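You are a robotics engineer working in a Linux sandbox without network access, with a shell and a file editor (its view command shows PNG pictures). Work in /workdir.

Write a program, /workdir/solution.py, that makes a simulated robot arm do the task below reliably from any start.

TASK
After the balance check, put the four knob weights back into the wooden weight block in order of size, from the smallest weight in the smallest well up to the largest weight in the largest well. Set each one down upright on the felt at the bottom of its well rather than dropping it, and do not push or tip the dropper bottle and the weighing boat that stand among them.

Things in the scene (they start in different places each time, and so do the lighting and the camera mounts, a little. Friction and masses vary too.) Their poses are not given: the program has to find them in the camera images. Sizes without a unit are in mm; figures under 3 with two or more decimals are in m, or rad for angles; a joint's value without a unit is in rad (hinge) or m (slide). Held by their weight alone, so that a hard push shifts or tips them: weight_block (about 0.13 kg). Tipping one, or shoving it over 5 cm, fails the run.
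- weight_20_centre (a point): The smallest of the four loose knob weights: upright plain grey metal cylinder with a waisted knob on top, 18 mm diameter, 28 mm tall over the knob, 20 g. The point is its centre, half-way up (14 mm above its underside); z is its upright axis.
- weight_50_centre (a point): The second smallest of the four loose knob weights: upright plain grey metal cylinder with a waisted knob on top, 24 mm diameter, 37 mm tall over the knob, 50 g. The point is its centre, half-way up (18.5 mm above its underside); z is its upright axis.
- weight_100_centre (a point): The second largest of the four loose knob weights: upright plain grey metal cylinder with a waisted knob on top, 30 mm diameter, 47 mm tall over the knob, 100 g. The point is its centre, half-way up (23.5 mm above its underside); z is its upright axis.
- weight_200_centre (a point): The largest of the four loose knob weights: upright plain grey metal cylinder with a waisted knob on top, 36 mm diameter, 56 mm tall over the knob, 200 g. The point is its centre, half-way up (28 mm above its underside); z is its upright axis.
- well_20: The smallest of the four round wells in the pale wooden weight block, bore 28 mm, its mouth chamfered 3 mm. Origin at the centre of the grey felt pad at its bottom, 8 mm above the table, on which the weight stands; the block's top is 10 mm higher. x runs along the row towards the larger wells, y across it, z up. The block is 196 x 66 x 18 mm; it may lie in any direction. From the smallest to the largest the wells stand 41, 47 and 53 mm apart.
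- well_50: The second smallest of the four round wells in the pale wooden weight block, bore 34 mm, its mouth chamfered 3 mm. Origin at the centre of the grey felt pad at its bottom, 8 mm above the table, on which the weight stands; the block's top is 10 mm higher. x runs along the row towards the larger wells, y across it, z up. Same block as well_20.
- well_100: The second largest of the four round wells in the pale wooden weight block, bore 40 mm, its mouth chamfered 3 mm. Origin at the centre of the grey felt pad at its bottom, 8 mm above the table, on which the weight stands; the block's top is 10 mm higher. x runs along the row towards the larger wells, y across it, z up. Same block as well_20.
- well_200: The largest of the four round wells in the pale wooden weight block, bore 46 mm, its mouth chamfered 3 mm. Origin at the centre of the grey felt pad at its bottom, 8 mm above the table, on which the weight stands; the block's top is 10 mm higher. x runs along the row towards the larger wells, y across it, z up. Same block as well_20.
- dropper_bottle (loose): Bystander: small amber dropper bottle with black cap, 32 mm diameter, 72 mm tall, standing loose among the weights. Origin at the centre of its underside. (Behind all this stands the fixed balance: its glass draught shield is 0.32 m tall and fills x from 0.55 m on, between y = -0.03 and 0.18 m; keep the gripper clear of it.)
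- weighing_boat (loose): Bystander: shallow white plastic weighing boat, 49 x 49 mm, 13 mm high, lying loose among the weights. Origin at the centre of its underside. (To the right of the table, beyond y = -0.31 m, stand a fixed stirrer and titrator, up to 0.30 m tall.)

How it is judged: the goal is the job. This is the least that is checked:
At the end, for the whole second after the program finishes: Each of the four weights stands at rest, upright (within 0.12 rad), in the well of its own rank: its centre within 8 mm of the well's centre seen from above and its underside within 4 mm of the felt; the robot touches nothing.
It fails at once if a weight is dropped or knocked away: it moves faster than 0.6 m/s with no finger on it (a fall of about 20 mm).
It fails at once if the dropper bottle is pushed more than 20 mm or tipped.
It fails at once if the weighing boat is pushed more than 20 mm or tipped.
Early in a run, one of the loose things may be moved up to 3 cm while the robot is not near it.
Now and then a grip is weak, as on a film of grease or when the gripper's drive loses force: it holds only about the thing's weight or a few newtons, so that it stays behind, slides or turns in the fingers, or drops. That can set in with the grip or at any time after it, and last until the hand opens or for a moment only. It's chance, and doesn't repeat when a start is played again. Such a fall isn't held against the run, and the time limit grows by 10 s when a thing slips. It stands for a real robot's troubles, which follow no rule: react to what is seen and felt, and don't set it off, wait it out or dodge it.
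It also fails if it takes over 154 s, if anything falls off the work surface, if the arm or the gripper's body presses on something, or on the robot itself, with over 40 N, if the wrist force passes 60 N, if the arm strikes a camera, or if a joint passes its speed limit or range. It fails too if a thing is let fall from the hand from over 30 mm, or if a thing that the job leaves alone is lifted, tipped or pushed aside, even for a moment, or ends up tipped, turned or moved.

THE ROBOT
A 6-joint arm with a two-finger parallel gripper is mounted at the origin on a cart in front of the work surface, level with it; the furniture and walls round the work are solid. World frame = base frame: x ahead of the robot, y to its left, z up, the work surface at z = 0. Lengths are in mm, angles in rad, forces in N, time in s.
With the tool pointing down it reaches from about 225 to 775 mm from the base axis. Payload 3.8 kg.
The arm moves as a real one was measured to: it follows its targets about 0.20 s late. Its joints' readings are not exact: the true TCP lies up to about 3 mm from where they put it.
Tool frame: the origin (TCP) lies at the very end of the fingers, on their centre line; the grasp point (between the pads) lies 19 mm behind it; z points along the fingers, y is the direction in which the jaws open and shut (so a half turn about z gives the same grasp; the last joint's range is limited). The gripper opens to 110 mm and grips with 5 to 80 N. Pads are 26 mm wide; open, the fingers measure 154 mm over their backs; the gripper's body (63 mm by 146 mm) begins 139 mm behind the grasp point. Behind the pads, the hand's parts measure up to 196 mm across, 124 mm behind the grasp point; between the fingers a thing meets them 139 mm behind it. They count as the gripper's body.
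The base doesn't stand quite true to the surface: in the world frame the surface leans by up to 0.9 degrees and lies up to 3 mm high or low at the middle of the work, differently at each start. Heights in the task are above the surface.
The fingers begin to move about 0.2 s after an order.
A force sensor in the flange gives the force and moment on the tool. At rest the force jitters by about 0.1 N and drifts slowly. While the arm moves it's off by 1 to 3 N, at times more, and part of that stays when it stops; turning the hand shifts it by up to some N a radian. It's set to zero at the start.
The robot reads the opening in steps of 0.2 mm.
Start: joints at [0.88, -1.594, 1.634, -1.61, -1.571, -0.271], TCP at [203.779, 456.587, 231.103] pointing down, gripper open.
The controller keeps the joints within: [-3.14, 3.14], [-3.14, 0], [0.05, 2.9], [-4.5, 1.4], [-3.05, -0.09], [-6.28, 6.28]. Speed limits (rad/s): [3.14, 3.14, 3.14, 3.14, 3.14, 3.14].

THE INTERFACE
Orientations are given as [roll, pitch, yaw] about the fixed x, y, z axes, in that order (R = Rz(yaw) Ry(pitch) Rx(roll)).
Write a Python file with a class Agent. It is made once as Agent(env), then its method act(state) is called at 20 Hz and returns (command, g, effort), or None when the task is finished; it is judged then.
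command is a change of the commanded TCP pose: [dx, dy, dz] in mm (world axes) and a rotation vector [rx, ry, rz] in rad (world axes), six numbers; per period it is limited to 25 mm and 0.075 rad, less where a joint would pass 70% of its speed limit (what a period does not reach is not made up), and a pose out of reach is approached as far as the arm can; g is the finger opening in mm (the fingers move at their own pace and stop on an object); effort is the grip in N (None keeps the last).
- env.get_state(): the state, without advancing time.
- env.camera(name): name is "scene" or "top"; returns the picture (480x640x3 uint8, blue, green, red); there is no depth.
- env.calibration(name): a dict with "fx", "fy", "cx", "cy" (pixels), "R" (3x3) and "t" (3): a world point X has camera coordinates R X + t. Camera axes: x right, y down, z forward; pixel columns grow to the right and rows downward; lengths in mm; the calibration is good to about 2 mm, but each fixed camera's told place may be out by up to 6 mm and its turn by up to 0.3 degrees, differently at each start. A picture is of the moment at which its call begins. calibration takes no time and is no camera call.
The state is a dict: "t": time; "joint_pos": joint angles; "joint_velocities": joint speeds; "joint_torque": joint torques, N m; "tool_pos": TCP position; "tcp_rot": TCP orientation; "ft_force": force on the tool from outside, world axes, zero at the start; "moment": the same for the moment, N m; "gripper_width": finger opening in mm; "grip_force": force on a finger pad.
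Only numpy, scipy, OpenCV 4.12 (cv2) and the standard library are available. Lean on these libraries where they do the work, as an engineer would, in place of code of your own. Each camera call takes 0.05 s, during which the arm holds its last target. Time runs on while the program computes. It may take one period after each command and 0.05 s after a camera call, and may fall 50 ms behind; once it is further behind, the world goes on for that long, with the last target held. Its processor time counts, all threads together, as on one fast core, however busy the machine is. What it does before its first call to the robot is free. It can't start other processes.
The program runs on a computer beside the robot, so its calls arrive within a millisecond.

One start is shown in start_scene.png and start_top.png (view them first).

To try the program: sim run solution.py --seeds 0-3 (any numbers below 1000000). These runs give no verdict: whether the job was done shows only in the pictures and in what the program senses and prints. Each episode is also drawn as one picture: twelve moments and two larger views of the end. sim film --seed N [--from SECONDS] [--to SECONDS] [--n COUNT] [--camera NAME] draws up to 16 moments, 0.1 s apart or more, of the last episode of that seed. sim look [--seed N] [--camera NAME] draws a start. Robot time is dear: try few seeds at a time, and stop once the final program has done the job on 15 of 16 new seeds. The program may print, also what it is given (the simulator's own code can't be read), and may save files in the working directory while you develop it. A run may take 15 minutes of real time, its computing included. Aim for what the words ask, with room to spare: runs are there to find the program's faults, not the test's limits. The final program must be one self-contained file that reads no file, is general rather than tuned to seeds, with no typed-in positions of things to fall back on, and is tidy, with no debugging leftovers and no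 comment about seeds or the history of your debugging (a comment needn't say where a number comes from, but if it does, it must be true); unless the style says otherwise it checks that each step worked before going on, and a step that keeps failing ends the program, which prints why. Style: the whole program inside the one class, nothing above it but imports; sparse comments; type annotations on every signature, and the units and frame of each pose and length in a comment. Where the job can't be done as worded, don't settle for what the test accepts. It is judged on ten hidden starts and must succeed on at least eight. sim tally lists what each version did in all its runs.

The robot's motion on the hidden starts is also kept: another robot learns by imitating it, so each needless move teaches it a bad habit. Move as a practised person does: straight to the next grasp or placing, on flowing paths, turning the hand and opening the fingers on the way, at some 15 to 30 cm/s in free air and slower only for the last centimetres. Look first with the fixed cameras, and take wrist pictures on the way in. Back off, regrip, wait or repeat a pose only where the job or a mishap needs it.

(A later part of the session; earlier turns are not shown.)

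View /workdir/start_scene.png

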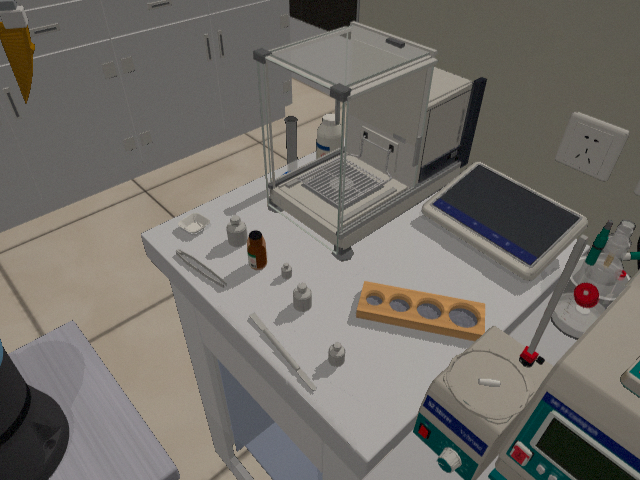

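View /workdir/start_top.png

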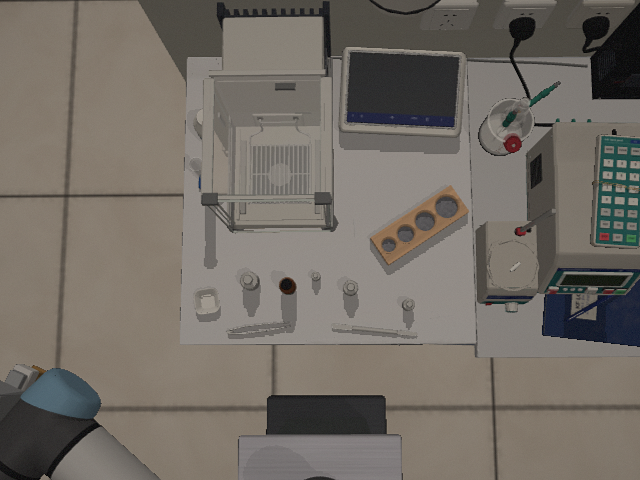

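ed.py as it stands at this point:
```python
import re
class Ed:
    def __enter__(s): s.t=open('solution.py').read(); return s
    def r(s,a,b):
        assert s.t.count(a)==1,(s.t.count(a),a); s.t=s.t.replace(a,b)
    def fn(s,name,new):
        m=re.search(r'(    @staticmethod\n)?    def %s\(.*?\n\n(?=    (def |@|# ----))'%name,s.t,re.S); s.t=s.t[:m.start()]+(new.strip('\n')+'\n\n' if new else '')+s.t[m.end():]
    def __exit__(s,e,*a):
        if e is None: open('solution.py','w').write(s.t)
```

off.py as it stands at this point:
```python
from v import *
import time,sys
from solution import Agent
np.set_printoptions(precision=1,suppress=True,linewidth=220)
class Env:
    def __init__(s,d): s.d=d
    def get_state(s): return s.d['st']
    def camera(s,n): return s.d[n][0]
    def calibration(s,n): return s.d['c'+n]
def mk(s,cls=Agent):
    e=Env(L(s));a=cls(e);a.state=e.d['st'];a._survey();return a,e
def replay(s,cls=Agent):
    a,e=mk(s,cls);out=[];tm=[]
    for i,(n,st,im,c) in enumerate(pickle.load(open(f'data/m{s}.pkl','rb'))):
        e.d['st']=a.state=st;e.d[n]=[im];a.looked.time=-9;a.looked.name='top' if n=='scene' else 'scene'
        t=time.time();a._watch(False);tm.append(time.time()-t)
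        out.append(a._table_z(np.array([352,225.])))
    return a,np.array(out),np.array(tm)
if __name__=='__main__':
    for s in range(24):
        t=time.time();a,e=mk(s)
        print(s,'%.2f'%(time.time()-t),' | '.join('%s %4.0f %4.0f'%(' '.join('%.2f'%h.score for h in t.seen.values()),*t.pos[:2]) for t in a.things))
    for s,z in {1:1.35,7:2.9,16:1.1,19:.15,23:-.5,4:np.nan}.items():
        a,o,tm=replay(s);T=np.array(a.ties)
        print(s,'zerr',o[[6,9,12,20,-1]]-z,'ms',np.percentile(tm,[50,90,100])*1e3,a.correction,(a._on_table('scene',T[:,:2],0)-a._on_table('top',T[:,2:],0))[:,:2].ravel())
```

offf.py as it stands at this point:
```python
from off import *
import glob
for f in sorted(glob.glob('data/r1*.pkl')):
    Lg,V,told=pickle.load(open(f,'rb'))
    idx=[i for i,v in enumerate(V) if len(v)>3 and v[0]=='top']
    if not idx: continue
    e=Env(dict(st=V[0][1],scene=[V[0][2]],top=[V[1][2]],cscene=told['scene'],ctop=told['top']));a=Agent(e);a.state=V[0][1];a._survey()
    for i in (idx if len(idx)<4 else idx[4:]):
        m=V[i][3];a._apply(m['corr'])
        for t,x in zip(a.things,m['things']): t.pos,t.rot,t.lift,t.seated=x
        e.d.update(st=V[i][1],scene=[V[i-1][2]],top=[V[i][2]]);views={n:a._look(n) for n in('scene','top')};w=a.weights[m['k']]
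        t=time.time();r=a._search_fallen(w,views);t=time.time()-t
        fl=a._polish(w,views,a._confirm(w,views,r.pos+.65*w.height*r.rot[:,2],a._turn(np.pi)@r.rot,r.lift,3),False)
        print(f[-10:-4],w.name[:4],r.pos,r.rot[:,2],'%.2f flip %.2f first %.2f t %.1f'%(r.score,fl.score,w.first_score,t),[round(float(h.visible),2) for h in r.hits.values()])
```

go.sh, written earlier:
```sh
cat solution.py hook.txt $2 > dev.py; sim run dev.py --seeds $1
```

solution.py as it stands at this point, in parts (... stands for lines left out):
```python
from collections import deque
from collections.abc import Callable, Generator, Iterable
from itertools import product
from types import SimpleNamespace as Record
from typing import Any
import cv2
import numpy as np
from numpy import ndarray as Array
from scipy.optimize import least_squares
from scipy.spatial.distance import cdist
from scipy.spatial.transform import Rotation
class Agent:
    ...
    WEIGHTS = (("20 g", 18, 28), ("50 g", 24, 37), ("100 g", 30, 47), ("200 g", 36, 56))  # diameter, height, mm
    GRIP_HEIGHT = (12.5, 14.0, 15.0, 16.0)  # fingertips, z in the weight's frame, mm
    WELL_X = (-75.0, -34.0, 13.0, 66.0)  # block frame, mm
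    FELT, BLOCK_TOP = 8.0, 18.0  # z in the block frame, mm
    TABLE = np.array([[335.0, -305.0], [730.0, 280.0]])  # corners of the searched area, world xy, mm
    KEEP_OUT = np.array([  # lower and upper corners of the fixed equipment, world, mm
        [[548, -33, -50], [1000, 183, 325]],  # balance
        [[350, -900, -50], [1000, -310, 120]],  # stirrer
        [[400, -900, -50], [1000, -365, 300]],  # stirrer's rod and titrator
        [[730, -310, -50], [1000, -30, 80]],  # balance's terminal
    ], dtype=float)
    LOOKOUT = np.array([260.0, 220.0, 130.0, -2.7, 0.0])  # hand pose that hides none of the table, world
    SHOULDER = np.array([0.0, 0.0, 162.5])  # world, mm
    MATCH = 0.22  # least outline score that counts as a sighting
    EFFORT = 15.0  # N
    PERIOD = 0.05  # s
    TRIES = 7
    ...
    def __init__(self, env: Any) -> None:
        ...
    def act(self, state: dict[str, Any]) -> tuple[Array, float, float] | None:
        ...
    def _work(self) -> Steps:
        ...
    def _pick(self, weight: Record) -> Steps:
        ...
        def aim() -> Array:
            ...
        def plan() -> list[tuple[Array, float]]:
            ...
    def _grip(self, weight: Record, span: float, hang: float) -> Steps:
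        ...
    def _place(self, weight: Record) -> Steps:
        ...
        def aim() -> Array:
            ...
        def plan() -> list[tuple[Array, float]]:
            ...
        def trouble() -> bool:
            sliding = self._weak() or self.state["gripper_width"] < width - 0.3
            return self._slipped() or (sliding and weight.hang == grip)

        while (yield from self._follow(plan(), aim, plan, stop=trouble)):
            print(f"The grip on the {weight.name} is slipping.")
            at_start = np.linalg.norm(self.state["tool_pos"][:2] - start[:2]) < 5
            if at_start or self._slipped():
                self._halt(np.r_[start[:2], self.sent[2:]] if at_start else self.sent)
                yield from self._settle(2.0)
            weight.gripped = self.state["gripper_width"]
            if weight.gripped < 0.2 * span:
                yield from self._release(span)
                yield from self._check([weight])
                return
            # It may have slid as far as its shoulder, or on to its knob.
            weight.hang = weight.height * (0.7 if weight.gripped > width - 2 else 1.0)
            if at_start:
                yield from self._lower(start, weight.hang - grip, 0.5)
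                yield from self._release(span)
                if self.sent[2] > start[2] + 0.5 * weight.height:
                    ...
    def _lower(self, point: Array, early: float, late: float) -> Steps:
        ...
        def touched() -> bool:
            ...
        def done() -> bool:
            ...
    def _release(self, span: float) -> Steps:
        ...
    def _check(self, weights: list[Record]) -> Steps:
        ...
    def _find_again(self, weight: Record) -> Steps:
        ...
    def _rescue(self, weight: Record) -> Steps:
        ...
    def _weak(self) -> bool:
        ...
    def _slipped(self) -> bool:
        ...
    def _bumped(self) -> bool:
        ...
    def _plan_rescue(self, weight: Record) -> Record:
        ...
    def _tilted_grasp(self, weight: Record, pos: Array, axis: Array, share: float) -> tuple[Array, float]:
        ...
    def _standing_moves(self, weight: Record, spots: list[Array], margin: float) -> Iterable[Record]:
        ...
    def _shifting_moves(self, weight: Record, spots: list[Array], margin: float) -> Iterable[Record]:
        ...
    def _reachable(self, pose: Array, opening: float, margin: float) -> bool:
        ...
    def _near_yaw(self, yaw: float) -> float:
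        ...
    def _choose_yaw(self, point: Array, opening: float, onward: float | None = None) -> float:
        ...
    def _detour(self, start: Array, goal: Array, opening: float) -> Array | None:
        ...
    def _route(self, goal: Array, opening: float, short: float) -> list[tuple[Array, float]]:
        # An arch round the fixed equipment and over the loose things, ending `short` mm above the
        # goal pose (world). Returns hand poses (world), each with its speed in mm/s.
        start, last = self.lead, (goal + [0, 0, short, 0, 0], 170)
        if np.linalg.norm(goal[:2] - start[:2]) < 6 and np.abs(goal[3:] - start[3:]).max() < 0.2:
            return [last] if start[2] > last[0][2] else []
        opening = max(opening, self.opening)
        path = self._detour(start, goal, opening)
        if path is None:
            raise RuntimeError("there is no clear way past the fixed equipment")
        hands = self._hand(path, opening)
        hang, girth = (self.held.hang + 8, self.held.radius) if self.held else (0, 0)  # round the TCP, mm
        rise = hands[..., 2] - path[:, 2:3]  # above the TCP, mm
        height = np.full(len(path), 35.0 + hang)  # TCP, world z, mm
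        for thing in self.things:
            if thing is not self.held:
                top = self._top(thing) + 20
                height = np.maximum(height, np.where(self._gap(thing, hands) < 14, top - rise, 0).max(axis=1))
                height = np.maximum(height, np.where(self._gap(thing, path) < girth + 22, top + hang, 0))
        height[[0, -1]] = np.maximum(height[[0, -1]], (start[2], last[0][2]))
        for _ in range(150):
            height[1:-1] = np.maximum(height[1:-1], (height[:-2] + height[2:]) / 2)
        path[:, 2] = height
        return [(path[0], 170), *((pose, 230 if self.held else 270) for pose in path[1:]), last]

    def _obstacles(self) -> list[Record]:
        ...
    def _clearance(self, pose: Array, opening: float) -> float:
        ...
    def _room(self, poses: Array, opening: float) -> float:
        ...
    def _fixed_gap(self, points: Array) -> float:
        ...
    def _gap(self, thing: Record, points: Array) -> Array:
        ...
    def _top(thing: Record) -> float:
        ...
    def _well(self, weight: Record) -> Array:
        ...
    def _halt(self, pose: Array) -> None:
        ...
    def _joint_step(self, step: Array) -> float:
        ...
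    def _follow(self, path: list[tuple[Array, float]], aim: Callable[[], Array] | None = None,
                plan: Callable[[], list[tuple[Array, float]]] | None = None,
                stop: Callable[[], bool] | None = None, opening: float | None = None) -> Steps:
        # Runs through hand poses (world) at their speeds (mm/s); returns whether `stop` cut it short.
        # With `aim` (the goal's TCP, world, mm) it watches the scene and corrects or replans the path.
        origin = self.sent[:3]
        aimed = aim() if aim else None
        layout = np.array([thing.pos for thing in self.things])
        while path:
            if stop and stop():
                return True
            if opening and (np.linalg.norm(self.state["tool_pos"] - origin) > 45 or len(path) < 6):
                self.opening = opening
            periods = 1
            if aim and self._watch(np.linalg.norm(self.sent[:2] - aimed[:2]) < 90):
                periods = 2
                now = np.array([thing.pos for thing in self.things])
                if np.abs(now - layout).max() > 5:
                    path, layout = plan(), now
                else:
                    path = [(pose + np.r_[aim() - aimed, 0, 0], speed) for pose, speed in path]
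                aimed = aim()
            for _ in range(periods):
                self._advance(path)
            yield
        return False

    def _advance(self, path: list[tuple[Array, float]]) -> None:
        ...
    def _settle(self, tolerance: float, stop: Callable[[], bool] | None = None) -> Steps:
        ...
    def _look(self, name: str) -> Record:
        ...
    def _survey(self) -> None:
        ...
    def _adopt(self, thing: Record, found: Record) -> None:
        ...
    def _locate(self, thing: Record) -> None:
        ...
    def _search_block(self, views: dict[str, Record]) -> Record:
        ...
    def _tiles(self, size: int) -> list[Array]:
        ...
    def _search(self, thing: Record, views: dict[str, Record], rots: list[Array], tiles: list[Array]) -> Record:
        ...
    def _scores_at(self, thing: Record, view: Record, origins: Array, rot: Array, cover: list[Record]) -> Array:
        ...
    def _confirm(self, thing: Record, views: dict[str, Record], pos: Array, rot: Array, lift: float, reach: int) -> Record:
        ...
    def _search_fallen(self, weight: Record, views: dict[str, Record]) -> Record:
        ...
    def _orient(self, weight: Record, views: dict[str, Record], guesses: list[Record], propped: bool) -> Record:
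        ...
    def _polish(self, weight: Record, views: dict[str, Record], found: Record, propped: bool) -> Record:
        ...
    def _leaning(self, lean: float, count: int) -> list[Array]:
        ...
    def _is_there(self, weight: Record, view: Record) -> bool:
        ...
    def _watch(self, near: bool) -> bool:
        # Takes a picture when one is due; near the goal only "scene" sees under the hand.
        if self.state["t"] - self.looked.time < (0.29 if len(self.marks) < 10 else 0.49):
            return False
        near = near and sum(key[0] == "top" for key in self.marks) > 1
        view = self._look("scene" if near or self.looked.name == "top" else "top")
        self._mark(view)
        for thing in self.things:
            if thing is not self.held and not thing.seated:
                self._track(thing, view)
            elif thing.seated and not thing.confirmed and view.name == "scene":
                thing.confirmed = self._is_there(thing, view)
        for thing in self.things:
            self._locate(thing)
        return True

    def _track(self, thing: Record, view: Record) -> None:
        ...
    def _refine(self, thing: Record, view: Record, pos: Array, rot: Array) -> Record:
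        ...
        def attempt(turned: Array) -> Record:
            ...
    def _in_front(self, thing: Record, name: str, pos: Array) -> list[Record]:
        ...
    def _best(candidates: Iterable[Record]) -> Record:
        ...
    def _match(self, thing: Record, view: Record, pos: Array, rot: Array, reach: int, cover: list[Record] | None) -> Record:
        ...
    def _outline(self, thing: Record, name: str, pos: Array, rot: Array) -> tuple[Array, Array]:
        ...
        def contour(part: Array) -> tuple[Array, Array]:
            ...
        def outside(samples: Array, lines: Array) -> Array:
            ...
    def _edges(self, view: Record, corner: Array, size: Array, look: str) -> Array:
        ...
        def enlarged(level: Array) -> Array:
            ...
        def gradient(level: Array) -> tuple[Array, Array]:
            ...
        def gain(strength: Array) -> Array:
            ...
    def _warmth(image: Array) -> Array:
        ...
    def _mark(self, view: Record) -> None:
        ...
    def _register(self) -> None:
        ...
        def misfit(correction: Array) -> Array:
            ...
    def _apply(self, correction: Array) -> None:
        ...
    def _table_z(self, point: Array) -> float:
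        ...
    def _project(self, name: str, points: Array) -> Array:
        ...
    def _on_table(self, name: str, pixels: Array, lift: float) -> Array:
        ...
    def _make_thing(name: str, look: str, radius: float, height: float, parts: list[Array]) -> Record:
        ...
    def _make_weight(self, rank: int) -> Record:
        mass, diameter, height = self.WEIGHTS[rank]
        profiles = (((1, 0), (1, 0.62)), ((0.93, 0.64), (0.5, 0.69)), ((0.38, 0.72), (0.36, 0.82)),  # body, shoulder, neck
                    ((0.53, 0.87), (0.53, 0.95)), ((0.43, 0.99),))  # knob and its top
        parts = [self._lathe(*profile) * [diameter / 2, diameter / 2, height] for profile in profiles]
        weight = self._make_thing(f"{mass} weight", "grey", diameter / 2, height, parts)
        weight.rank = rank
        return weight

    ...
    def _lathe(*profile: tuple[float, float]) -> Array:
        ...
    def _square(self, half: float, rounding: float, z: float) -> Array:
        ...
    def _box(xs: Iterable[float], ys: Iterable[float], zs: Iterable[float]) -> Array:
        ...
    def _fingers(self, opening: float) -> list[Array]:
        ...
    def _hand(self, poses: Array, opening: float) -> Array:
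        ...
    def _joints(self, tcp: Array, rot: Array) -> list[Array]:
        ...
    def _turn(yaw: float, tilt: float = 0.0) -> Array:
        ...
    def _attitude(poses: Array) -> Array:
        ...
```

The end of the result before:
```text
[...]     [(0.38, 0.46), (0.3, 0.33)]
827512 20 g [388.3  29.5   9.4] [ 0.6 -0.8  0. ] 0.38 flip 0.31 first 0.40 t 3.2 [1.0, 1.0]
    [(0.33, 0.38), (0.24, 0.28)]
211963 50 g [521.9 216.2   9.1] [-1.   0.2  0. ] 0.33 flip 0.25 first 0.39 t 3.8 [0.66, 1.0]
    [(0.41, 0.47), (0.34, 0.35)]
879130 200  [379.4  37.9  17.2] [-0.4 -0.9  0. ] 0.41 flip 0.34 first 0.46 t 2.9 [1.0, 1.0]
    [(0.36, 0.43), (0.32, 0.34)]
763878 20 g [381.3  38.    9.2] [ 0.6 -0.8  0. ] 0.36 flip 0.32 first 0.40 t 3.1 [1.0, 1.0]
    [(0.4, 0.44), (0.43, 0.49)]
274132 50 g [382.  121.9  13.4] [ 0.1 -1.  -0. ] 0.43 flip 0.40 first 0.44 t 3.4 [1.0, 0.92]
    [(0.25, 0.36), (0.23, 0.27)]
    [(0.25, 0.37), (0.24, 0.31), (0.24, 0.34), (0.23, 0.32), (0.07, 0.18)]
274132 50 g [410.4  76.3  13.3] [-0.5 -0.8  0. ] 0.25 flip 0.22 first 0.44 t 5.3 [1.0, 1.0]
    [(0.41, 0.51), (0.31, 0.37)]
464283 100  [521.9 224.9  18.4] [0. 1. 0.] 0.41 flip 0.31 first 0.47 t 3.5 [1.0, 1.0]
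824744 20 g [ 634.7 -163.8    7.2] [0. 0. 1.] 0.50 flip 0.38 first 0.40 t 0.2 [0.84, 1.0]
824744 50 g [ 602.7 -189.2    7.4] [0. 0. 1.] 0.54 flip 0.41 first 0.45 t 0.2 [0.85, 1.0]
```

```bash
cd /workdir; cp solution.py s_a.py; python3 - <<'E'
from ed import *
with Ed() as e:
    e.r("((0.38, 0.72), (0.36, 0.82))","((0.38, 0.69), (0.36, 0.82))")
    e.r("((0.53, 0.87), (0.53, 0.95)),","((0.4, 0.82), (0.53, 0.87), (0.53, 0.94), (0.43, 0.99)),")
E
export OPENBLAS_NUM_THREADS=1; cp o.txt o0.txt; python3 off.py | cut -c1-170 > o.txt & python3 offf.py; wait; sed -n '3p;12p;21p;24,40p' o.txt | cut -c1-160
```

```text
068016 50 g [ 577.5 -196.2   23.5] [-0.8 -0.4  0.4] 0.36 flip 0.07 first 0.47 t 5.4 [1.0, 1.0]
068016 50 g [ 577.2 -195.6   23.5] [-0.8 -0.4  0.4] 0.37 flip 0.07 first 0.47 t 5.3 [1.0, 1.0]
068016 50 g [ 579.2 -196.5   18.5] [-0.8 -0.5  0.4] 0.39 flip 0.21 first 0.47 t 5.5 [1.0, 1.0]
068016 50 g [ 578.6 -196.4   19.8] [-0.8 -0.4  0.5] 0.37 flip 0.12 first 0.47 t 5.6 [1.0, 1.0]
072886 100  [501.4 218.3  14.3] [0. 1. 0.] 0.46 flip 0.38 first 0.47 t 3.5 [0.89, 1.0]
646572 50 g [ 578.2 -197.1   18.6] [-0.8 -0.3  0.4] 0.42 flip 0.21 first 0.47 t 5.2 [1.0, 1.0]
827512 20 g [387.5  30.4   9.3] [ 0.6 -0.8  0. ] 0.38 flip 0.34 first 0.40 t 3.0 [1.0, 1.0]
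211963 50 g [522.  216.2   9.1] [-1.   0.2  0. ] 0.36 flip 0.28 first 0.39 t 3.6 [0.66, 1.0]
879130 200  [379.4  37.8  17.2] [-0.4 -0.9  0. ] 0.45 flip 0.37 first 0.47 t 2.9 [1.0, 1.0]
763878 20 g [381.2  38.3   9.2] [ 0.6 -0.8  0. ] 0.39 flip 0.35 first 0.40 t 2.9 [1.0, 1.0]
274132 50 g [381.6 121.6  13.4] [ 0.2 -1.  -0. ] 0.46 flip 0.42 first 0.44 t 3.3 [1.0, 0.91]
274132 50 g [ 516.3 -218.5   23.7] [ 0.5  0.9 -0.2] 0.27 flip 0.17 first 0.44 t 5.1 [1.0, 1.0]
464283 100  [521.9 224.6  18.4] [0. 1. 0.] 0.42 flip 0.31 first 0.47 t 3.1 [1.0, 1.0]
824744 20 g [ 634.7 -163.8    7.2] [0. 0. 1.] 0.50 flip 0.37 first 0.40 t 0.2 [0.84, 1.0]
824744 50 g [ 602.7 -189.2    7.4] [0. 0. 1.] 0.54 flip 0.39 first 0.45 t 0.2 [0.85, 1.0]
2 1.61 0.73 0.77  575 -206 | 0.46 0.57  433  -66 | 0.40 0.49  402 -164 | 0.35 0.40  417  223 | 0.33 0.30  457  152 | 0.47 0.55  472    6 | 0.34  434   76
11 1.82 0.73 0.74  563 -206 | 0.48 0.53  459  144 | 0.42 0.46  396 -174 | 0.41 0.44  436  -77 | 0.40 0.40  431   64 | 0.52 0.54  401  220 | 0.30  460   -2
20 1.80 0.72 0.70  577 -209 | 0.49 0.55  413  205 | 0.30 0.38  431   57 | 0.31 0.31  408 -177 | 0.25 0.33  464  141 | 0.41 0.49  470  -13 | 0.34  435  -71
23 1.82 0.73 0.75  593 -203 | 0.52 0.54  464  145 | 0.41 0.40  418  222 | 0.48 0.33  427  -68 | 0.42 0.24  466    3 | 0.42 0.45  411 -186 | 0.37 0.34  428   69
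1 zerr [0.2 0.5 0.5 0.7 1.2] ms [31.3 44.7 54. ] [ 0.1  0.3  0.8 -0.3  0.3  0.4  0.6 -0.5 -0.4  2.2 -1.8  0.3 -0.6  0.1  0.8] [-0.  -0.1 -1.4  0.1  0.1  0.4 -1.
7 zerr [-0.9 -2.1 -1.8 -1.8 -1.2] ms [31.4 42.1 54.3] [-0.2  0.   1.9  0.8 -0.2  0.7  1.9  0.3 -1.5  2.3 -0.5 -0.4  0.4  0.4  0.8] [ 0.1 -0.   0.3  1.3 -1.4  0.
16 zerr [-1.3 -0.1  0.2  0.4  1.1] ms [31.4 44.1 59.5] [ 0.5  0.6  1.5 -0.2 -0.8  1.   1.   1.6 -0.7  2.4 -0.7 -0.7  0.1 -1.2  2.1] [ 0.2  0.  -0.5  1.4 -1.5 -0
19 zerr [ 0.4  0.3  0.1  0.2 -0.3] ms [34.7 46.1 59. ] [-0.7 -0.3  0.2  1.6 -0.7  0.   1.3  0.1 -1.4  0.8 -2.7  0.6 -0.2 -0.1 -0.2] [-0.1 -0.   0.7  0.1 -0.4  0
23 zerr [-0.4 -0.2  0.1  0.3  1.2] ms [30.4 37.8 55.3] [ 0.5  0.2  1.4  1.3  0.3  0.2  0.4  0.9  0.8  0.8  0.  -0.2  0.7 -1.4  1.9] [ 0.3  0.  -1.7  1.  -0.6 -0
4 zerr [nan nan nan nan nan] ms [25.6 36.8 41.6] [-0.1 -0.5  0.1  1.2 -0.  -0.2 -0.2  0.6  1.   1.7 -1.3  1.5  0.1 -0.5  2. ] [ 0.3 -0.1 -0.4  0.2  0.1  2.1 -1.
```

```bash
cd /workdir; python3 - <<'E'
from ed import *
with Ed() as e:
    e.r("""                    path, layout = plan(), now
""","""                    if len(path) < 3 and np.linalg.norm(aim() - aimed) > 6:
                        self._halt(self.sent)
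                    path, layout = plan(), now
""")
    e.r("(0.29 if len(self.marks) < 10 else 0.49)","(0.29 if near or len(self.marks) < 10 else 0.49)")
    e.r("""        return [(path[0], 170), *((pose, 230 if self.held else 270) for pose in path[1:]), last]
""","""        cruise = [(pose, 230 if self.held else 270) for pose in path[1:]]
        under_way = np.linalg.norm(start[:2] - self.sent[:2]) > 10 and height[0] - start[2] < 25
        return [*cruise[2:], last] if under_way else [(path[0], 170), *cruise, last]
""")
    e.r("""                yield from self._release(span)
                if self.sent[2] > start[2] + 0.5 * weight.height:
""","""                doubtful = self._slipped() or self.sent[2] > start[2] + 0.5 * weight.height
                yield from self._release(span)
                if doubtful:
""")
E
wc -l solution.py; awk 'length>120{print FNR": "$0}' solution.py; sed -n 315,560p solution.py
```

```bash
cd /workdir; sh go.sh 103-110 | grep -v -e survey -e drawn -e drift| cut -c1-125
```

```text
992 solution.py
246:         print(f"The {weight.name} has fallen over; {'standing it up' if move.lift == 0 else 'moving it into the open'}.")
284:         free = np.min([self._gap(t, spots) for t in self._obstacles()] + [[self._fixed_gap(s) - 40 for s in spots]], axis=0)
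327:             holds += [(along, tilt, 0.0, shift, 0.5, weight.height) for tilt, shift in product((0, 0.3, -0.3), (0, 8, -8))]
343:         return self._clearance(pose, opening) > margin and self._detour(self.lead, pose, max(opening, self.opening)) is not None
431:                 links = np.vstack([np.linspace(second, first + 0.3 * (first - second), 7), np.linspace(first, elbow, 12)])
436:                            cdist(hand, upper_arm).min() - 85, cdist([second], upper_arm).min() - 130, stretch - 240, 780 - stretch)
473:         return max(swing + np.linalg.norm(step[3:]), 1.2 * np.linalg.norm(new[3] - old[3]) / np.linalg.norm(old[3] - self.SHOULDER))
543:         robot = [part @ rot.T + tcp for part in parts] + [np.vstack([a + ball, b + ball]) for a, b in zip(joints, joints[1:])]
557:                 found = self._search(thing, views, [self._turn(yaw) for yaw in yaws], self._tiles(100 if "weight" in thing.name else 200))
632:     def _confirm(self, thing: Record, views: dict[str, Record], pos: Array, rot: Array, lift: float, reach: int) -> Record:
650:         fallen = self._orient(weight, views, [self._search(weight, views, self._leaning(np.pi / 2, 20), self._tiles(200))], False)
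665:             poses += [self._polish(weight, views, found, propped) for found in (guess, flipped) if found.rot[2, 2] > -0.2]
677:                 found = self._best([found, self._confirm(weight, views, found.pos + shift, rot, found.lift + shift[2], 3)])
692:                            for rot in self._leaning(0.5, 6) + self._leaning(1.2, 14) if rot[:, 2] @ weight.rot[:, 2] < 0.9)
723:         if here.score > max(0.75 * usual, self.MATCH) and not (known and np.linalg.norm(here.pixel - known.pixel) > 1.3):
732:         if there.visible > 0.6 and there.score > max(self.MATCH, 0.65 * usual, here.score + 0.05 if far else 0.92 * usual):
761:     def _match(self, thing: Record, view: Record, pos: Array, rot: Array, reach: int, cover: list[Record] | None) -> Record:
781:             np.add.at(template[..., :2], (rows + down, cols + right), (expected * share / len(points)).astype(np.float32))
783:             inside = cv2.fillConvexPoly(np.zeros(template.shape[:2], np.float32), cv2.convexHull(whole.astype(np.int32)), 1)
821:             pieces.append(np.vstack([floor[~outside(floor, mouth_lines)], mouth[~outside(mouth, floor_lines)]]) * [1, 1, -1, -1])
936:         profiles = (((1, 0), (1, 0.62)), ((0.93, 0.64), (0.5, 0.69)), ((0.38, 0.69), (0.36, 0.82)),  # body, shoulder, neck
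968:         points = np.vstack([wedges, wedges[wedges[:, 0] > 0] * [0, 1, 1], body, self._lathe((44, -270), (44, -385))[::3]])
                release = np.r_[spot, grasp[3] + turn, tilt]
                release[:3] += self._attitude(release) @ self._attitude(grasp).T @ (grasp[:3] - weight.pos)
                yield Record(grasp=grasp, release=release, span=span, pos=spot, rot=np.eye(3), lift=0.0)

    def _shifting_moves(self, weight: Record, spots: list[Array], margin: float) -> Iterable[Record]:
        # Moves that grip it from above, across or end to end, and leave it where it can be stood up.
        axis = weight.rot[:, 2]
        lean, heading = np.arccos(axis[2]), np.arctan2(axis[1], axis[0])
        across, along = self._near_yaw(heading), self._near_yaw(heading + np.pi / 2)
        level = np.sign(np.cos(across - heading)) * (np.pi / 2 - lean)
        holds = [(across, 0.0, level, 0, 0.36, 2 * weight.radius)]
        if axis[2] < 0.2:
            holds += [(along, tilt, 0.0, shift, 0.5, weight.height) for tilt, shift in product((0, 0.3, -0.3), (0, 8, -8))]
        for yaw, tilt, end_tilt, shift, share, span in holds:
            point = weight.pos + share * weight.height * axis + self._turn(yaw) @ [shift, 0, -0.55 * weight.radius]
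            grasp = np.r_[point, yaw, tilt]
            if not self._reachable(grasp, span + 18, margin):
                continue
            for spot, turn in product(spots, (0, 0.5, -0.5, 1, -1, 1.5, -1.5, 2, -2, 2.5, -2.5)):
                rot = self._turn(heading + turn, np.pi / 2)
                pos = spot + [0, 0, weight.radius] - 0.4 * weight.height * rot[:, 2]
                if self._clearance(self._tilted_grasp(weight, pos, rot[:, 2], 0.5)[0], 2 * weight.radius + 18) > 15:
                    release = np.r_[pos, yaw + turn, end_tilt]
                    release[:3] += self._attitude(release) @ self._attitude(grasp).T @ (point - weight.pos)
                    yield Record(grasp=grasp, release=release, span=span, pos=pos, rot=rot, lift=weight.radius)

    def _reachable(self, pose: Array, opening: float, margin: float) -> bool:
        # Whether the hand can get to a pose (world) and has `margin` mm to spare there.
        return self._clearance(pose, opening) > margin and self._detour(self.lead, pose, max(opening, self.opening)) is not None

    def _near_yaw(self, yaw: float) -> float:
        # The same grasp, within a quarter turn of the hand's resting yaw.
        return yaw - np.pi * np.round((yaw - self.LOOKOUT[3]) / np.pi)

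    def _choose_yaw(self, point: Array, opening: float, onward: float | None = None) -> float:
        # Trades room at the TCP point (world, mm) against turning and a view between the fingers.
        sight = point - self.cameras["scene"].eye
        broadside = np.arctan2(sight[1], sight[0]) - np.pi
        yaws = broadside + np.linspace(-1.5, 1.5, 21)
        room = np.array([self._clearance(np.r_[point, yaw, 0], opening) for yaw in yaws])
        cost = 0.3 * np.maximum(16 - room, 0) + 3 * np.maximum(abs(yaws - broadside) - 0.45, 0)
        cost += 0.6 * abs(yaws - self.lead[3])
        if onward is not None:
            cost += 0.5 * abs(yaws - onward)
        if room[np.argmin(cost)] < -2:
            raise RuntimeError(f"there is no room for the hand at {point.round()} mm")
        return yaws[np.argmin(cost)]

    def _detour(self, start: Array, goal: Array, opening: float) -> Array | None:
        # The straightest row of hand poses (world) from start to goal that passes the fixed equipment.
        share = np.linspace(0, 1, 17)
        side = np.array([start[1] - goal[1], goal[0] - start[0]])
        side *= (-1 if side[0] > 0 else 1) / max(np.linalg.norm(side), 1)
        wanted = min(20, self._room(start, opening) - 1, self._room(goal, opening) - 1)  # mm
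        best, path = min(wanted, 3) - 1, None
        windows = ((0, 1), (0.5, 1), (0, 0.5))  # the part of the way on which the hand turns
        ways = product((0, 20, 40, 65, 90, 125), windows, windows[:1])
        if abs(goal[4] - start[4]) > 0.05:
            ways = product((0, 45, -45, 90), windows, (*windows, (0.87, 1), (0, 0.13)))
        for bulge, turning, tilting in ways:
            poses = start + np.outer(share, goal - start)
            poses[:, :2] += np.outer(4 * share * (1 - share), bulge * side)
            poses[:, 3] = np.interp(share, turning, (start[3], goal[3]))
            poses[:, 4] = np.interp(share, tilting, (start[4], goal[4]))
            if (room := self._room(poses, opening)) > best:
                best, path = room, poses
            if room >= wanted:
                break
        return path

    def _route(self, goal: Array, opening: float, short: float) -> list[tuple[Array, float]]:
        # An arch round the fixed equipment and over the loose things, ending `short` mm above the
        # goal pose (world). Returns hand poses (world), each with its speed in mm/s.
        start, last = self.lead, (goal + [0, 0, short, 0, 0], 170)
        if np.linalg.norm(goal[:2] - start[:2]) < 6 and np.abs(goal[3:] - start[3:]).max() < 0.2:
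            return [last] if start[2] > last[0][2] else []
        opening = max(opening, self.opening)
        path = self._detour(start, goal, opening)
        if path is None:
            raise RuntimeError("there is no clear way past the fixed equipment")
        hands = self._hand(path, opening)
        hang, girth = (self.held.hang + 8, self.held.radius) if self.held else (0, 0)  # round the TCP, mm
        rise = hands[..., 2] - path[:, 2:3]  # above the TCP, mm
        height = np.full(len(path), 35.0 + hang)  # TCP, world z, mm
        for thing in self.things:
            if thing is not self.held:
                top = self._top(thing) + 20
                height = np.maximum(height, np.where(self._gap(thing, hands) < 14, top - rise, 0).max(axis=1))
                height = np.maximum(height, np.where(self._gap(thing, path) < girth + 22, top + hang, 0))
        height[[0, -1]] = np.maximum(height[[0, -1]], (start[2], last[0][2]))
        for _ in range(150):
            height[1:-1] = np.maximum(height[1:-1], (height[:-2] + height[2:]) / 2)
        path[:, 2] = height
        cruise = [(pose, 230 if self.held else 270) for pose in path[1:]]
        under_way = np.linalg.norm(start[:2] - self.sent[:2]) > 10 and height[0] - start[2] < 25
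        return [*cruise[2:], last] if under_way else [(path[0], 170), *cruise, last]

    def _obstacles(self) -> list[Record]:
        return [thing for thing in self.things if thing is not self.target]

    def _clearance(self, pose: Array, opening: float) -> float:
        # Least distance (mm) from the hand at a pose (world) to anything but the weight it is after.
        points = self._hand(pose, opening)
        gaps = [np.maximum(self._gap(t, points), points[:, 2] - self._top(t)).min()
                for t in self._obstacles() if t is not self.block or pose[2] < self._top(t) - 2]
        return min(self._room(pose, opening), *gaps)

    def _room(self, poses: Array, opening: float) -> float:
        # Least distance (mm) from the hand at poses (world) to the fixed equipment; a tilted hand must
        # also keep the wrist within reach and clear of the equipment, and itself clear of the arm.
        poses = np.atleast_2d(poses)
        hands = self._hand(poses, opening)
        room = self._fixed_gap(hands)
        for pose, hand in zip(poses, hands):
            if abs(pose[4]) > 0.05:
                *_, second, first, elbow = self._joints(pose[:3], self._attitude(pose))
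                links = np.vstack([np.linspace(second, first + 0.3 * (first - second), 7), np.linspace(first, elbow, 12)])
                body = hand[np.linalg.norm(hand - pose[:3], axis=1) < 265]
                stretch = np.linalg.norm(first - self.SHOULDER)
                upper_arm = np.linspace(self.SHOULDER, elbow, 12) + 1.1 * (second - first)
                room = min(room, self._fixed_gap(links) - 52, cdist(body, links).min() - 46,
                           cdist(hand, upper_arm).min() - 85, cdist([second], upper_arm).min() - 130, stretch - 240, 780 - stretch)
        return room

    def _fixed_gap(self, points: Array) -> float:
        # Least distance (mm) from points (world, mm) to the fixed equipment.
        points = points.reshape(-1, 3).T
        outside = np.maximum(self.KEEP_OUT[:, 0, :, None] - points, points - self.KEEP_OUT[:, 1, :, None])
        return (np.linalg.norm(np.maximum(outside, 0), axis=1) + np.minimum(outside.max(axis=1), 0)).min()

    def _gap(self, thing: Record, points: Array) -> Array:
        # Distance (mm), seen from above, from points (world, mm) to a thing; negative inside it.
        half = thing.rot[:2, 2] * thing.height / 2
        offset = points[..., :2] - thing.pos[:2] - half
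        if thing is self.block:
            return (np.abs(offset @ thing.rot[:2, :2]) - [98, 33]).max(axis=-1)
        return np.linalg.norm(offset, axis=-1) - np.hypot(thing.radius, np.linalg.norm(half))

    @staticmethod
    def _top(thing: Record) -> float:
        # World z, mm.
        return thing.pos[2] + thing.height * thing.rot[2, 2] + thing.radius * np.hypot(*thing.rot[:2, 2])

    def _well(self, weight: Record) -> Array:
        # Centre of the felt, world, mm.
        return self.block.pos + self.block.rot @ [self.WELL_X[weight.rank], 0, self.FELT]

    # ---- Motion ----

    def _halt(self, pose: Array) -> None:
        # The lead pose (world) runs along straight legs; the command is a smooth mean of its trail.
        self.lead = pose.copy()
        self.trail = deque([self.lead] * 7, maxlen=7)

    def _joint_step(self, step: Array) -> float:
        # Roughly the largest turn of a joint (rad) for a step of the hand pose (world).
        old, new = (self._joints(pose[:3], self._attitude(pose)) for pose in (self.sent, self.sent + step))
        swing = np.linalg.norm((new[2] - new[3]) - (old[2] - old[3])) / 133.3
        return max(swing + np.linalg.norm(step[3:]), 1.2 * np.linalg.norm(new[3] - old[3]) / np.linalg.norm(old[3] - self.SHOULDER))

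    def _follow(self, path: list[tuple[Array, float]], aim: Callable[[], Array] | None = None,
                plan: Callable[[], list[tuple[Array, float]]] | None = None,
                stop: Callable[[], bool] | None = None, opening: float | None = None) -> Steps:
        # Runs through hand poses (world) at their speeds (mm/s); returns whether `stop` cut it short.
        # With `aim` (the goal's TCP, world, mm) it watches the scene and corrects or replans the path.
        origin = self.sent[:3]
        aimed = aim() if aim else None
        layout = np.array([thing.pos for thing in self.things])
        while path:
            if stop and stop():
                return True
            if opening and (np.linalg.norm(self.state["tool_pos"] - origin) > 45 or len(path) < 6):
                self.opening = opening
            periods = 1
            if aim and self._watch(np.linalg.norm(self.sent[:2] - aimed[:2]) < 90):
                periods = 2
                now = np.array([thing.pos for thing in self.things])
                if np.abs(now - layout).max() > 5:
                    if len(path) < 3 and np.linalg.norm(aim() - aimed) > 6:
                        self._halt(self.sent)
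                    path, layout = plan(), now
                else:
                    path = [(pose + np.r_[aim() - aimed, 0, 0], speed) for pose, speed in path]
                aimed = aim()
            for _ in range(periods):
                self._advance(path)
            yield
        return False

    def _advance(self, path: list[tuple[Array, float]]) -> None:
        time = self.PERIOD
        while path and time > 0:
            pose, speed = path[0]
            leg = pose - self.lead
            needed = max(np.linalg.norm(leg[:3]) / speed, np.linalg.norm(leg[3:]) / 0.8, 1e-6)
            self.lead = self.lead + leg * min(time / needed, 1)
            if needed <= time:
                path.pop(0)
            time -= needed
        self.trail.append(self.lead)

    def _settle(self, tolerance: float, stop: Callable[[], bool] | None = None) -> Steps:
        # Lets the TCP come within `tolerance` mm of the end of the path; False if it is stopped first.
        for tick in range(45):
            if tick == 25 and not stop:  # the controller has dropped part of a step
                self.sent = np.r_[self.state["tool_pos"], self.sent[3:]]
            if (stop or self._bumped)():
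                return False
            turned = np.abs(self.sent[3:] - self.lead[3:]).max() < 0.005
            if turned and np.linalg.norm(self.state["tool_pos"] - self.lead[:3]) < tolerance:
                self._halt(self.lead)
                return True
            self.trail.append(self.lead)
            yield
        raise RuntimeError(f"the arm does not reach {self.lead[:3].round()} mm")

    # ---- Finding things ----

    def _look(self, name: str) -> Record:
        state = self.env.get_state()
        image = self.env.camera(name)
        self.looked = Record(time=state["t"], name=name)
        rot = Rotation.from_euler("xyz", state["tcp_rot"]).as_matrix()
        tcp = state["tool_pos"]  # world, mm
        fingers = self._make_thing("fingers", "orange", 0, 0, self._fingers(state["gripper_width"]))
        ball = self._lathe((35, -52), (62, 0), (35, 52))[::4]
        joints = self._joints(tcp, rot)
        parts = [*fingers.parts[:2], self._box((-34, 34), (-85, 85), (-241, -120))]  # tool frame, mm
        robot = [part @ rot.T + tcp for part in parts] + [np.vstack([a + ball, b + ball]) for a, b in zip(joints, joints[1:])]
        middle = self._project(name, np.r_[self.TABLE.mean(axis=0), 0])
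        neutral = np.median(self._warmth(cv2.getRectSubPix(image, (120, 120), middle.tolist())[::3, ::3]))
        return Record(name=name, image=image, neutral=neutral, robot=robot, fingers=fingers, tcp=tcp, rot=rot)

    def _survey(self) -> None:
        self.told = {name: self.env.calibration(name) for name in ("scene", "top")}
        self._apply(self.correction)
        views = {name: self._look(name) for name in self.cameras}
        for thing in self.things:
            if thing is self.block:
                found = self._search_block(views)
            else:
                yaws = np.radians(range(0, 90, 15)) if thing is self.boat else [0]
                found = self._search(thing, views, [self._turn(yaw) for yaw in yaws], self._tiles(100 if "weight" in thing.name else 200))
            if found.score < 0.8 * self.MATCH:
                raise RuntimeError(f"the {thing.name} cannot be found")
            self._adopt(thing, found)
```

```text
seed 103: ran (29.09 s, 1.74 s of it while the program computed)
  peaks (forces smoothed over 0.04 s; joint_speed as a share of its limit): {'wrist_N': 10.27, 'joint_speed': 0.36}
  printed:
    id 1799219222260135547
    5.35 grip 20 g [ 402.4 -176.8   10.2   -2.1    0. ] w15.0 7/1.0 s302:0.42/1.0 t223:0.37/1.0 s146:0.45/1.0 s75:0.42/1.0
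    5.35 moved 200 g weight top [16.  20.   0.1] 0.00 0.46 1.00 hand 350
    7.70    down True dz -0.5 [ 635.9 -163.    17.2   -2.2    0. ]
    9.20 moved bottle scene [2.4 2.6 0. ] 0.00 0.46 1.00 hand 81
    10.40 grip 50 g [461.9  -8.6  12.9  -2.4   0. ] w21.5  t233:0.42/1.0 s231:0.48/1.0 s150:0.48/1.0 s85:0.47/1.0
    12.80    down True dz 0.1 [ 603.9 -188.8   19.1   -2.4    0. ]
    16.00 grip 100  [434.2  79.2  13.6  -2.3   0. ] w27.7 48/1.0 t232:0.44/1.0 s166:0.49/1.0 s99:0.49/0.9 s55:0.39/1.0
    19.00    down True dz -0.5 [ 567.6 -218.6   19.6   -2.4    0. ]
    22.60 grip 200  [479.8 165.2  14.6  -3.    0. ] w33.9 45/1.0 s189:0.48/1.0 s122:0.47/0.8 s75:0.50/1.0 s46:0.47/0.8
    26.30    down True dz -1.2 [ 526.6 -252.3   20.    -2.1    0. ]
    27.45    there 20 g True [0.01, 0.04] 0.00 0.00 [-2.3 -6.8]
    27.45    there 50 g True [0.09, 0.11] 0.07 0.09 [-1.1 -1.7]
    27.45    there 100  True [0.27, 0.29] 0.52 0.56 [-1.2 -0.6]
    27.45    there 200  True [0.18, 0.26] 0.41 1.00 [-1.8 -1.3]
    All four weights stand in their wells.
seed 104: ran (29.65 s, 1.95 s of it while the program computed)
  peaks (forces smoothed over 0.04 s; joint_speed as a share of its limit): {'wrist_N': 11.47, 'joint_speed': 0.31}
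  printed:
    id 1799219222256771385
    5.17 grip 20 g [436.3 -74.9  13.5  -2.    0. ] w15.0 6/1.0 t301:0.36/1.0 s222:0.45/1.0 t144:0.36/1.0 s73:0.45/1.0
    7.07    down True dz -0.4 [ 544.9 -147.9   17.4   -2.1    0. ]
    7.32 moved 100 g weight top [ -6.6 -20.7  -0. ] 0.00 0.43 1.00 hand 151
    9.37 grip 50 g [ 413.  -175.5   14.9   -2.1    0. ] w21.5  t136:0.00/0.0 s135:0.46/1.0 s89:0.46/1.0 s47:0.33/1.0
    12.57    down True dz -0.4 [ 573.5 -177.6   19.    -3.5    0. ]
    15.87 grip 100  [455.9 -26.4  16.2  -2.7   0. ] w27.7 38/1.0 t166:0.41/1.0 s128:0.34/1.0 s85:0.34/1.0 s51:0.36/1.0
    18.52    down True dz -1.2 [ 606.7 -210.8   19.5   -3.4    0. ]
    22.62 grip 200  [413.5 219.4  18.5  -1.9   0. ] w34.0 42/1.0 t192:0.47/1.0 s134:0.52/0.5 s81:0.36/1.0 s48:0.36/1.0
    26.77    down True dz -2.5 [ 644.1 -248.2   19.5   -1.4    0. ]
    27.92    there 20 g True [0.24, 0.32] 0.37 1.00 [-0.4  0.4]
    27.92    there 50 g True [0.19, 0.27] 0.32 1.00 [ 0.6 -2.7]
    27.92    there 100  True [0.18, 0.28] 0.33 1.00 [-0.4 -2.6]
    27.92    there 200  True [0.18, 0.25] 0.33 1.00 [-3.   0.8]
    All four weights stand in their wells.
seed 105: ran (28.2 s, 1.9 s of it while the program computed)
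  peaks (forces smoothed over 0.04 s; joint_speed as a share of its limit): {'wrist_N': 13.3, 'joint_speed': 0.31}
  printed:
    id 1799219222256792815
    2.78 moved 100 g weight scene [ -4.5 -18.    0. ] 0.00 0.46 1.00 hand 174
    4.43 grip 20 g [463.1 140.8  14.4  -2.6   0. ] w15.2 6/0.8 t306:0.33/1.0 s228:0.36/0.7 t152:0.33/1.0 s80:0.41/0.7
    7.88    down True dz -0.6 [ 595.1 -271.    19.5   -1.7    0. ]
    10.63 grip 50 g [439.7 -67.9  16.9  -1.8   0. ] w21.5  t256:0.45/1.0 s252:0.47/1.0 s146:0.51/1.0 s80:0.46/1.0
    12.98    down True dz -0.4 [ 593.1 -229.2   21.3   -1.9    0. ]
    16.73 grip 100  [410.  192.6  18.5  -2.    0. ] w27.7 43/1.0 s251:0.48/1.0 s160:0.52/0.9 s97:0.48/0.8 s53:0.41/1.0
    20.13    down True dz 0.3 [ 591.1 -182.1   22.7   -2.     0. ]
    22.99 grip 200  [ 403.7 -179.8   19.8   -2.1    0. ] w33.9 50/1.0 s193:0.49/1.0 s150:0.41/1.0 s93:0.53/1.0 s59:0.48/1.0
    25.29    down True dz -0.1 [ 588.9 -128.9   24.1   -2.1    0. ]
    26.44    there 20 g True [0.28, 0.35] 0.48 1.00 [ 0.3 -1.4]
    26.44    there 50 g True [0.24, 0.32] 0.56 1.00 [0.5 0.4]
    26.44    there 100  True [0.22, 0.27] 0.45 1.00 [0.3 0.5]
    26.44    there 200  True [0.18, 0.27] 0.35 1.00 [0.6 0.2]
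    All four weights stand in their wells.
seed 106: ran (29.6 s, 1.9 s of it while the program computed)
  peaks (forces smoothed over 0.04 s; joint_speed as a share of its limit): {'wrist_N': 10.46, 'joint_speed': 0.25}
  printed:
    id 1799219222258688626
    5.12 grip 20 g [428.4 -74.1  12.   -2.    0. ] w15.0 0/1.0 t298:0.26/1.0 s218:0.36/1.0 t140:0.31/1.0 s70:0.37/1.0
    6.62 moved 100 g weight scene [  5.5 -23.9  -0.1] 0.00 0.43 1.00 hand 162
    7.67    down True dz -1.0 [ 587.9 -286.7   17.    -1.6    0. ]
    10.92 grip 50 g [443.7  63.9  14.1  -1.7   0. ] w21.5 8/1.0 s375:0.42/1.0 t272:0.38/1.0 s146:0.43/1.0 s80:0.42/0.5
    14.07    down True dz -1.0 [ 596.9 -246.7   18.2   -2.3    0. ]
    16.77 grip 100  [ 404.3 -208.8   13.7   -2.3    0. ] w27.7 40/1.0 s199:0.42/1.0 s145:0.43/1.0 s84:0.43/1.0 s49:0.43/1.0
    19.02    down True dz 0.8 [ 607.5 -201.1   20.9   -2.2    0. ]
    22.97 grip 200  [423.3 209.1  16.2  -2.    0. ] w33.9 3/1.0 s268:0.42/1.0 s166:0.32/0.3 s110:0.44/0.9 s66:0.43/1.0
    26.72    down True dz -1.1 [ 619.4 -149.5   20.4   -2.1    0. ]
    27.87    there 20 g True [0.25, 0.28] 0.44 1.00 [-1.9 -0.1]
    27.87    there 50 g True [0.21, 0.26] 0.46 1.00 [-0.6 -0.4]
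    27.87    there 100  True [0.19, 0.29] 0.44 1.00 [-0.1  0. ]
    27.87    there 200  True [0.17, 0.25] 0.34 1.00 [ 0.4 -0.2]
    All four weights stand in their wells.
seed 107: ran (33.42 s, 1.97 s of it while the program computed)
  peaks (forces smoothed over 0.04 s; joint_speed as a share of its limit): {'wrist_N': 8.34, 'joint_speed': 0.26}
  printed:
    id 1799219271564613992
    4.97 grip 20 g [462.3  -4.3  12.4  -2.6   0. ] w15.2 /1.0 s333:0.43/1.0 t256:0.29/1.0 s177:0.43/1.0 t103:0.00/0.0
    4.97 moved block scene [  2.  -20.8   0.1] 0.00 0.80 1.00 hand 258
    The grip on the 20 g weight is slipping.
    5.63    down False dz 0.2 [462.3  -4.3  11.9  -2.6   0. ]
    6.53 grip 20 g [462.3  -4.   12.6  -2.6   0. ] w13.9  s13:0.41/0.7
    9.33    down True dz -1.6 [ 668.1 -233.3   18.    -2.6    0. ]
    12.63 grip 50 g [428.9  62.   14.1  -2.6   0. ] w20.9 6/1.0 s376:0.46/1.0 t274:0.37/1.0 s148:0.46/1.0 s81:0.46/1.0
    15.63    down True dz -1.2 [ 626.8 -229.4   20.2   -2.9    0. ]
    19.93 grip 100  [455.5 151.5  14.9  -1.7   0. ] w27.5 49/1.0 t156:0.44/1.0 s120:0.51/0.5 s87:0.63/0.5 s64:0.50/0.9
    23.23    down True dz -0.6 [ 580.  -224.9   21.6   -2.8    0. ]
    27.08 grip 200  [415.7 207.2  15.6  -2.5   0. ] w33.9 49/1.0 s252:0.47/1.0 s154:0.47/1.0 s94:0.54/0.8 s60:0.47/1.0
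    30.53    down True dz -0.7 [ 527.1 -219.9   22.8   -2.6    0. ]
    31.68    there 20 g True [0.28, 0.27] 0.43 0.96 [-0.5 -0.4]
    31.68    there 50 g True [0.28, 0.39] 0.45 0.68 [-0.3 -0.3]
    31.68    there 100  True [0.23, 0.29] 0.48 0.83 [ 0.5 -0.2]
    31.68    there 200  True [0.21, 0.2] 0.51 1.00 [-0.8 -0.6]
    All four weights stand in their wells.
seed 108: ran (32.1 s, 1.95 s of it while the program computed)
  peaks (forces smoothed over 0.04 s; joint_speed as a share of its limit): {'wrist_N': 11.45, 'joint_speed': 0.25}
  printed:
    id 1799219272385605460
    4.11 moved block scene [-22.2 -11.4  -0.1] -0.00 0.71 1.00 hand 249
    5.16 grip 20 g [428.1 -68.2  13.5  -2.    0. ] w15.2 8/1.0 t294:0.38/1.0 s217:0.37/1.0 t139:0.32/1.0 s68:0.33/1.0
    7.46    down True dz -1.6 [ 516.8 -258.5   18.7   -2.1    0. ]
    9.81 grip 50 g [ 402.9 -170.4   15.6   -2.1    0. ] w21.5  t146:0.48/1.0 s144:0.40/1.0 s98:0.41/1.0 s51:0.35/0.8
    11.86    down True dz 0.2 [ 549.5 -234.7   22.3   -2.2    0. ]
    15.56 grip 100  [411.  206.2  17.8  -1.7   0. ] w27.7 44/1.0 s242:0.37/1.0 s161:0.38/1.0 s97:0.42/0.7 s53:0.36/1.0
    19.21    down True dz -1.0 [ 587.1 -206.9   22.6   -2.2    0. ]
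    22.81 grip 200  [459.1 147.3  19.1  -2.4   0. ] w33.9 48/1.0 s195:0.43/0.9 s133:0.47/0.5 s82:0.41/0.9 s48:0.31/0.9
    The grip on the 200 g weight is slipping.
    23.41    down False dz 0.2 [459.1 147.3  18.6  -2.4   0. ]
    24.31 grip 200  [459.1 147.4  19.1  -2.4   0. ] w33.9  s16:0.27/0.7
    The grip on the 200 g weight is slipping.
    24.91    down False dz 0.2 [459.1 147.4  18.6  -2.4   0. ]
    25.81 grip 200  [459.1 147.4  19.1  -2.4   0. ] w33.9  s16:0.26/0.7
    29.21    down True dz -0.1 [ 629.8 -175.7   24.9   -2.4    0. ]
    30.36    there 20 g True [0.25, 0.34] 0.41 1.00 [-0.9 -0.2]
    30.36    there 50 g True [0.18, 0.33] 0.33 1.00 [ 0.1 -0. ]
    30.36    there 100  True [0.16, 0.27] 0.32 0.92 [0.2 0.2]
    30.36    there 200  True [0.15, 0.2] 0.32 0.88 [-3. -2.]
    All four weights stand in their wells.
seed 109: ran (27.3 s, 1.8 s of it while the program computed)
  peaks (forces smoothed over 0.04 s; joint_speed as a share of its limit): {'wrist_N': 12.48, 'joint_speed': 0.37}
  printed:
    id 1799219276975243242
    4.15 grip 20 g [416.8 209.2  10.1  -2.2   0. ] w15.2 7/1.0 s318:0.43/1.0 t238:0.36/1.0 s159:0.47/1.0 t85:0.39/0.9
    4.15 moved 100 g weight scene [27.8  7.5  0. ] 0.00 0.45 1.00 hand 385
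    7.65    down True dz -1.5 [ 522.5 -234.5   22.    -2.2    0. ]
    10.10 grip 50 g [436.9 -77.1  17.5  -2.1   0. ] w21.5  t181:0.43/1.0 s179:0.47/1.0 s133:0.48/1.0 s72:0.40/1.0
    10.60 moved bottle scene [ 1.7  3.3 -0. ] 0.00 0.53 0.61 hand 154
    12.30    down True dz -0.4 [ 557.7 -214.6   25.4   -2.3    0. ]
    14.70 grip 100  [ 439.5 -176.1   20.4   -2.3    0. ] w27.7  t126:0.46/0.7 s130:0.39/1.0 s96:0.37/1.0 s57:0.42/1.0
    The grip on the 100 g weight is slipping.
    15.30    down False dz 0.2 [ 439.5 -176.1   19.9   -2.3    0. ]
    16.20 grip 100  [ 439.5 -176.2   20.8   -2.3    0. ] w27.5  s15:0.40/0.9
    18.35    down True dz -0.4 [ 598.2 -191.3   27.2   -2.3    0. ]
    21.65 grip 200  [473.1  -6.4  19.   -3.3   0. ] w33.9 45/1.0 t178:0.52/1.0 s132:0.46/1.0 s93:0.48/1.0 s66:0.38/0.9
    24.40    down True dz -0.7 [ 644.3 -165.2   28.    -3.1    0. ]
    25.55    there 20 g True [0.28, 0.26] 0.42 1.00 [-0.4  0.4]
    25.55    there 50 g True [0.19, 0.3] 0.39 0.97 [-0.4 -0.2]
    25.55    there 100  True [0.17, 0.27] 0.38 0.92 [-1.  -0.4]
    25.55    there 200  True [0.16, 0.24] 0.37 0.89 [-1.4 -1.2]
    All four weights stand in their wells.
seed 110: ran (32.01 s, 2.26 s of it while the program computed)
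  peaks (forces smoothed over 0.04 s; joint_speed as a share of its limit): {'wrist_N': 12.02, 'joint_speed': 0.34}
  printed:
    id 1799219319885580044
    4.37 grip 20 g [411.1 221.7  11.7  -1.9   0. ] w15.2 3/1.0 s307:0.33/1.0 t227:0.23/1.0 s148:0.32/1.0 t75:0.21/0.9
    4.97 moved 50 g weight scene [-13.2 -21.6  -0.1] 0.00 0.35 1.00 hand 409
    8.32    down True dz -2.3 [ 602.8 -280.4   18.    -1.6    0. ]
    11.02 grip 50 g [ 390.1 -194.5   15.3   -2.     0. ] w21.4 35/1.0 s228:0.35/1.0 s151:0.35/1.0 s91:0.35/1.0 s47:0.38/0.8
    13.32    down True dz 0.4 [ 601.9 -239.2   22.9   -2.     0. ]
    15.07 moved bottle scene [2.2 3.3 0. ] 0.00 0.55 0.68 hand 116
    16.72 grip 100  [427.9  71.8  15.8  -2.    0. ] w27.7 2/1.0 t274:0.40/1.0 s164:0.42/1.0 s110:0.43/0.8 s62:0.41/1.0
    The grip on the 100 g weight is slipping.
    17.32    down False dz 0.2 [427.9  71.8  15.3  -2.    0. ]
    18.22 grip 100  [427.9  72.   15.8  -2.    0. ] w27.5  s15:0.37/0.8
    21.37    down True dz -1.0 [ 601.  -192.1   22.4   -2.     0. ]
    24.22 grip 200  [439.6 -64.3  17.4  -2.1   0. ] w33.9 42/1.0 s211:0.41/1.0 s158:0.41/1.0 s98:0.42/1.0 s62:0.41/1.0
    26.47    down True dz 0.0 [ 600.3 -139.1   24.7   -2.1    0. ]
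    27.62    there 20 g False [0.23, 0.29] 0.25 1.00 [-1.6  1.7]
    27.62    there 50 g True [0.18, 0.24] 0.28 1.00 [-0.6  1.1]
    27.62    there 100  True [0.22, 0.26] 0.39 1.00 [-0.5  0.8]
    27.62    there 200  True [0.2, 0.28] 0.38 1.00 [0.5 1.4]
    Looking for the 20 g weight.
    30.33 fallen [ 600.2 -278.9   11.2] [0. 0. 1.] lift 8.0 ['0.36', '0.47']
    All four weights stand in their wells.
8 run
```

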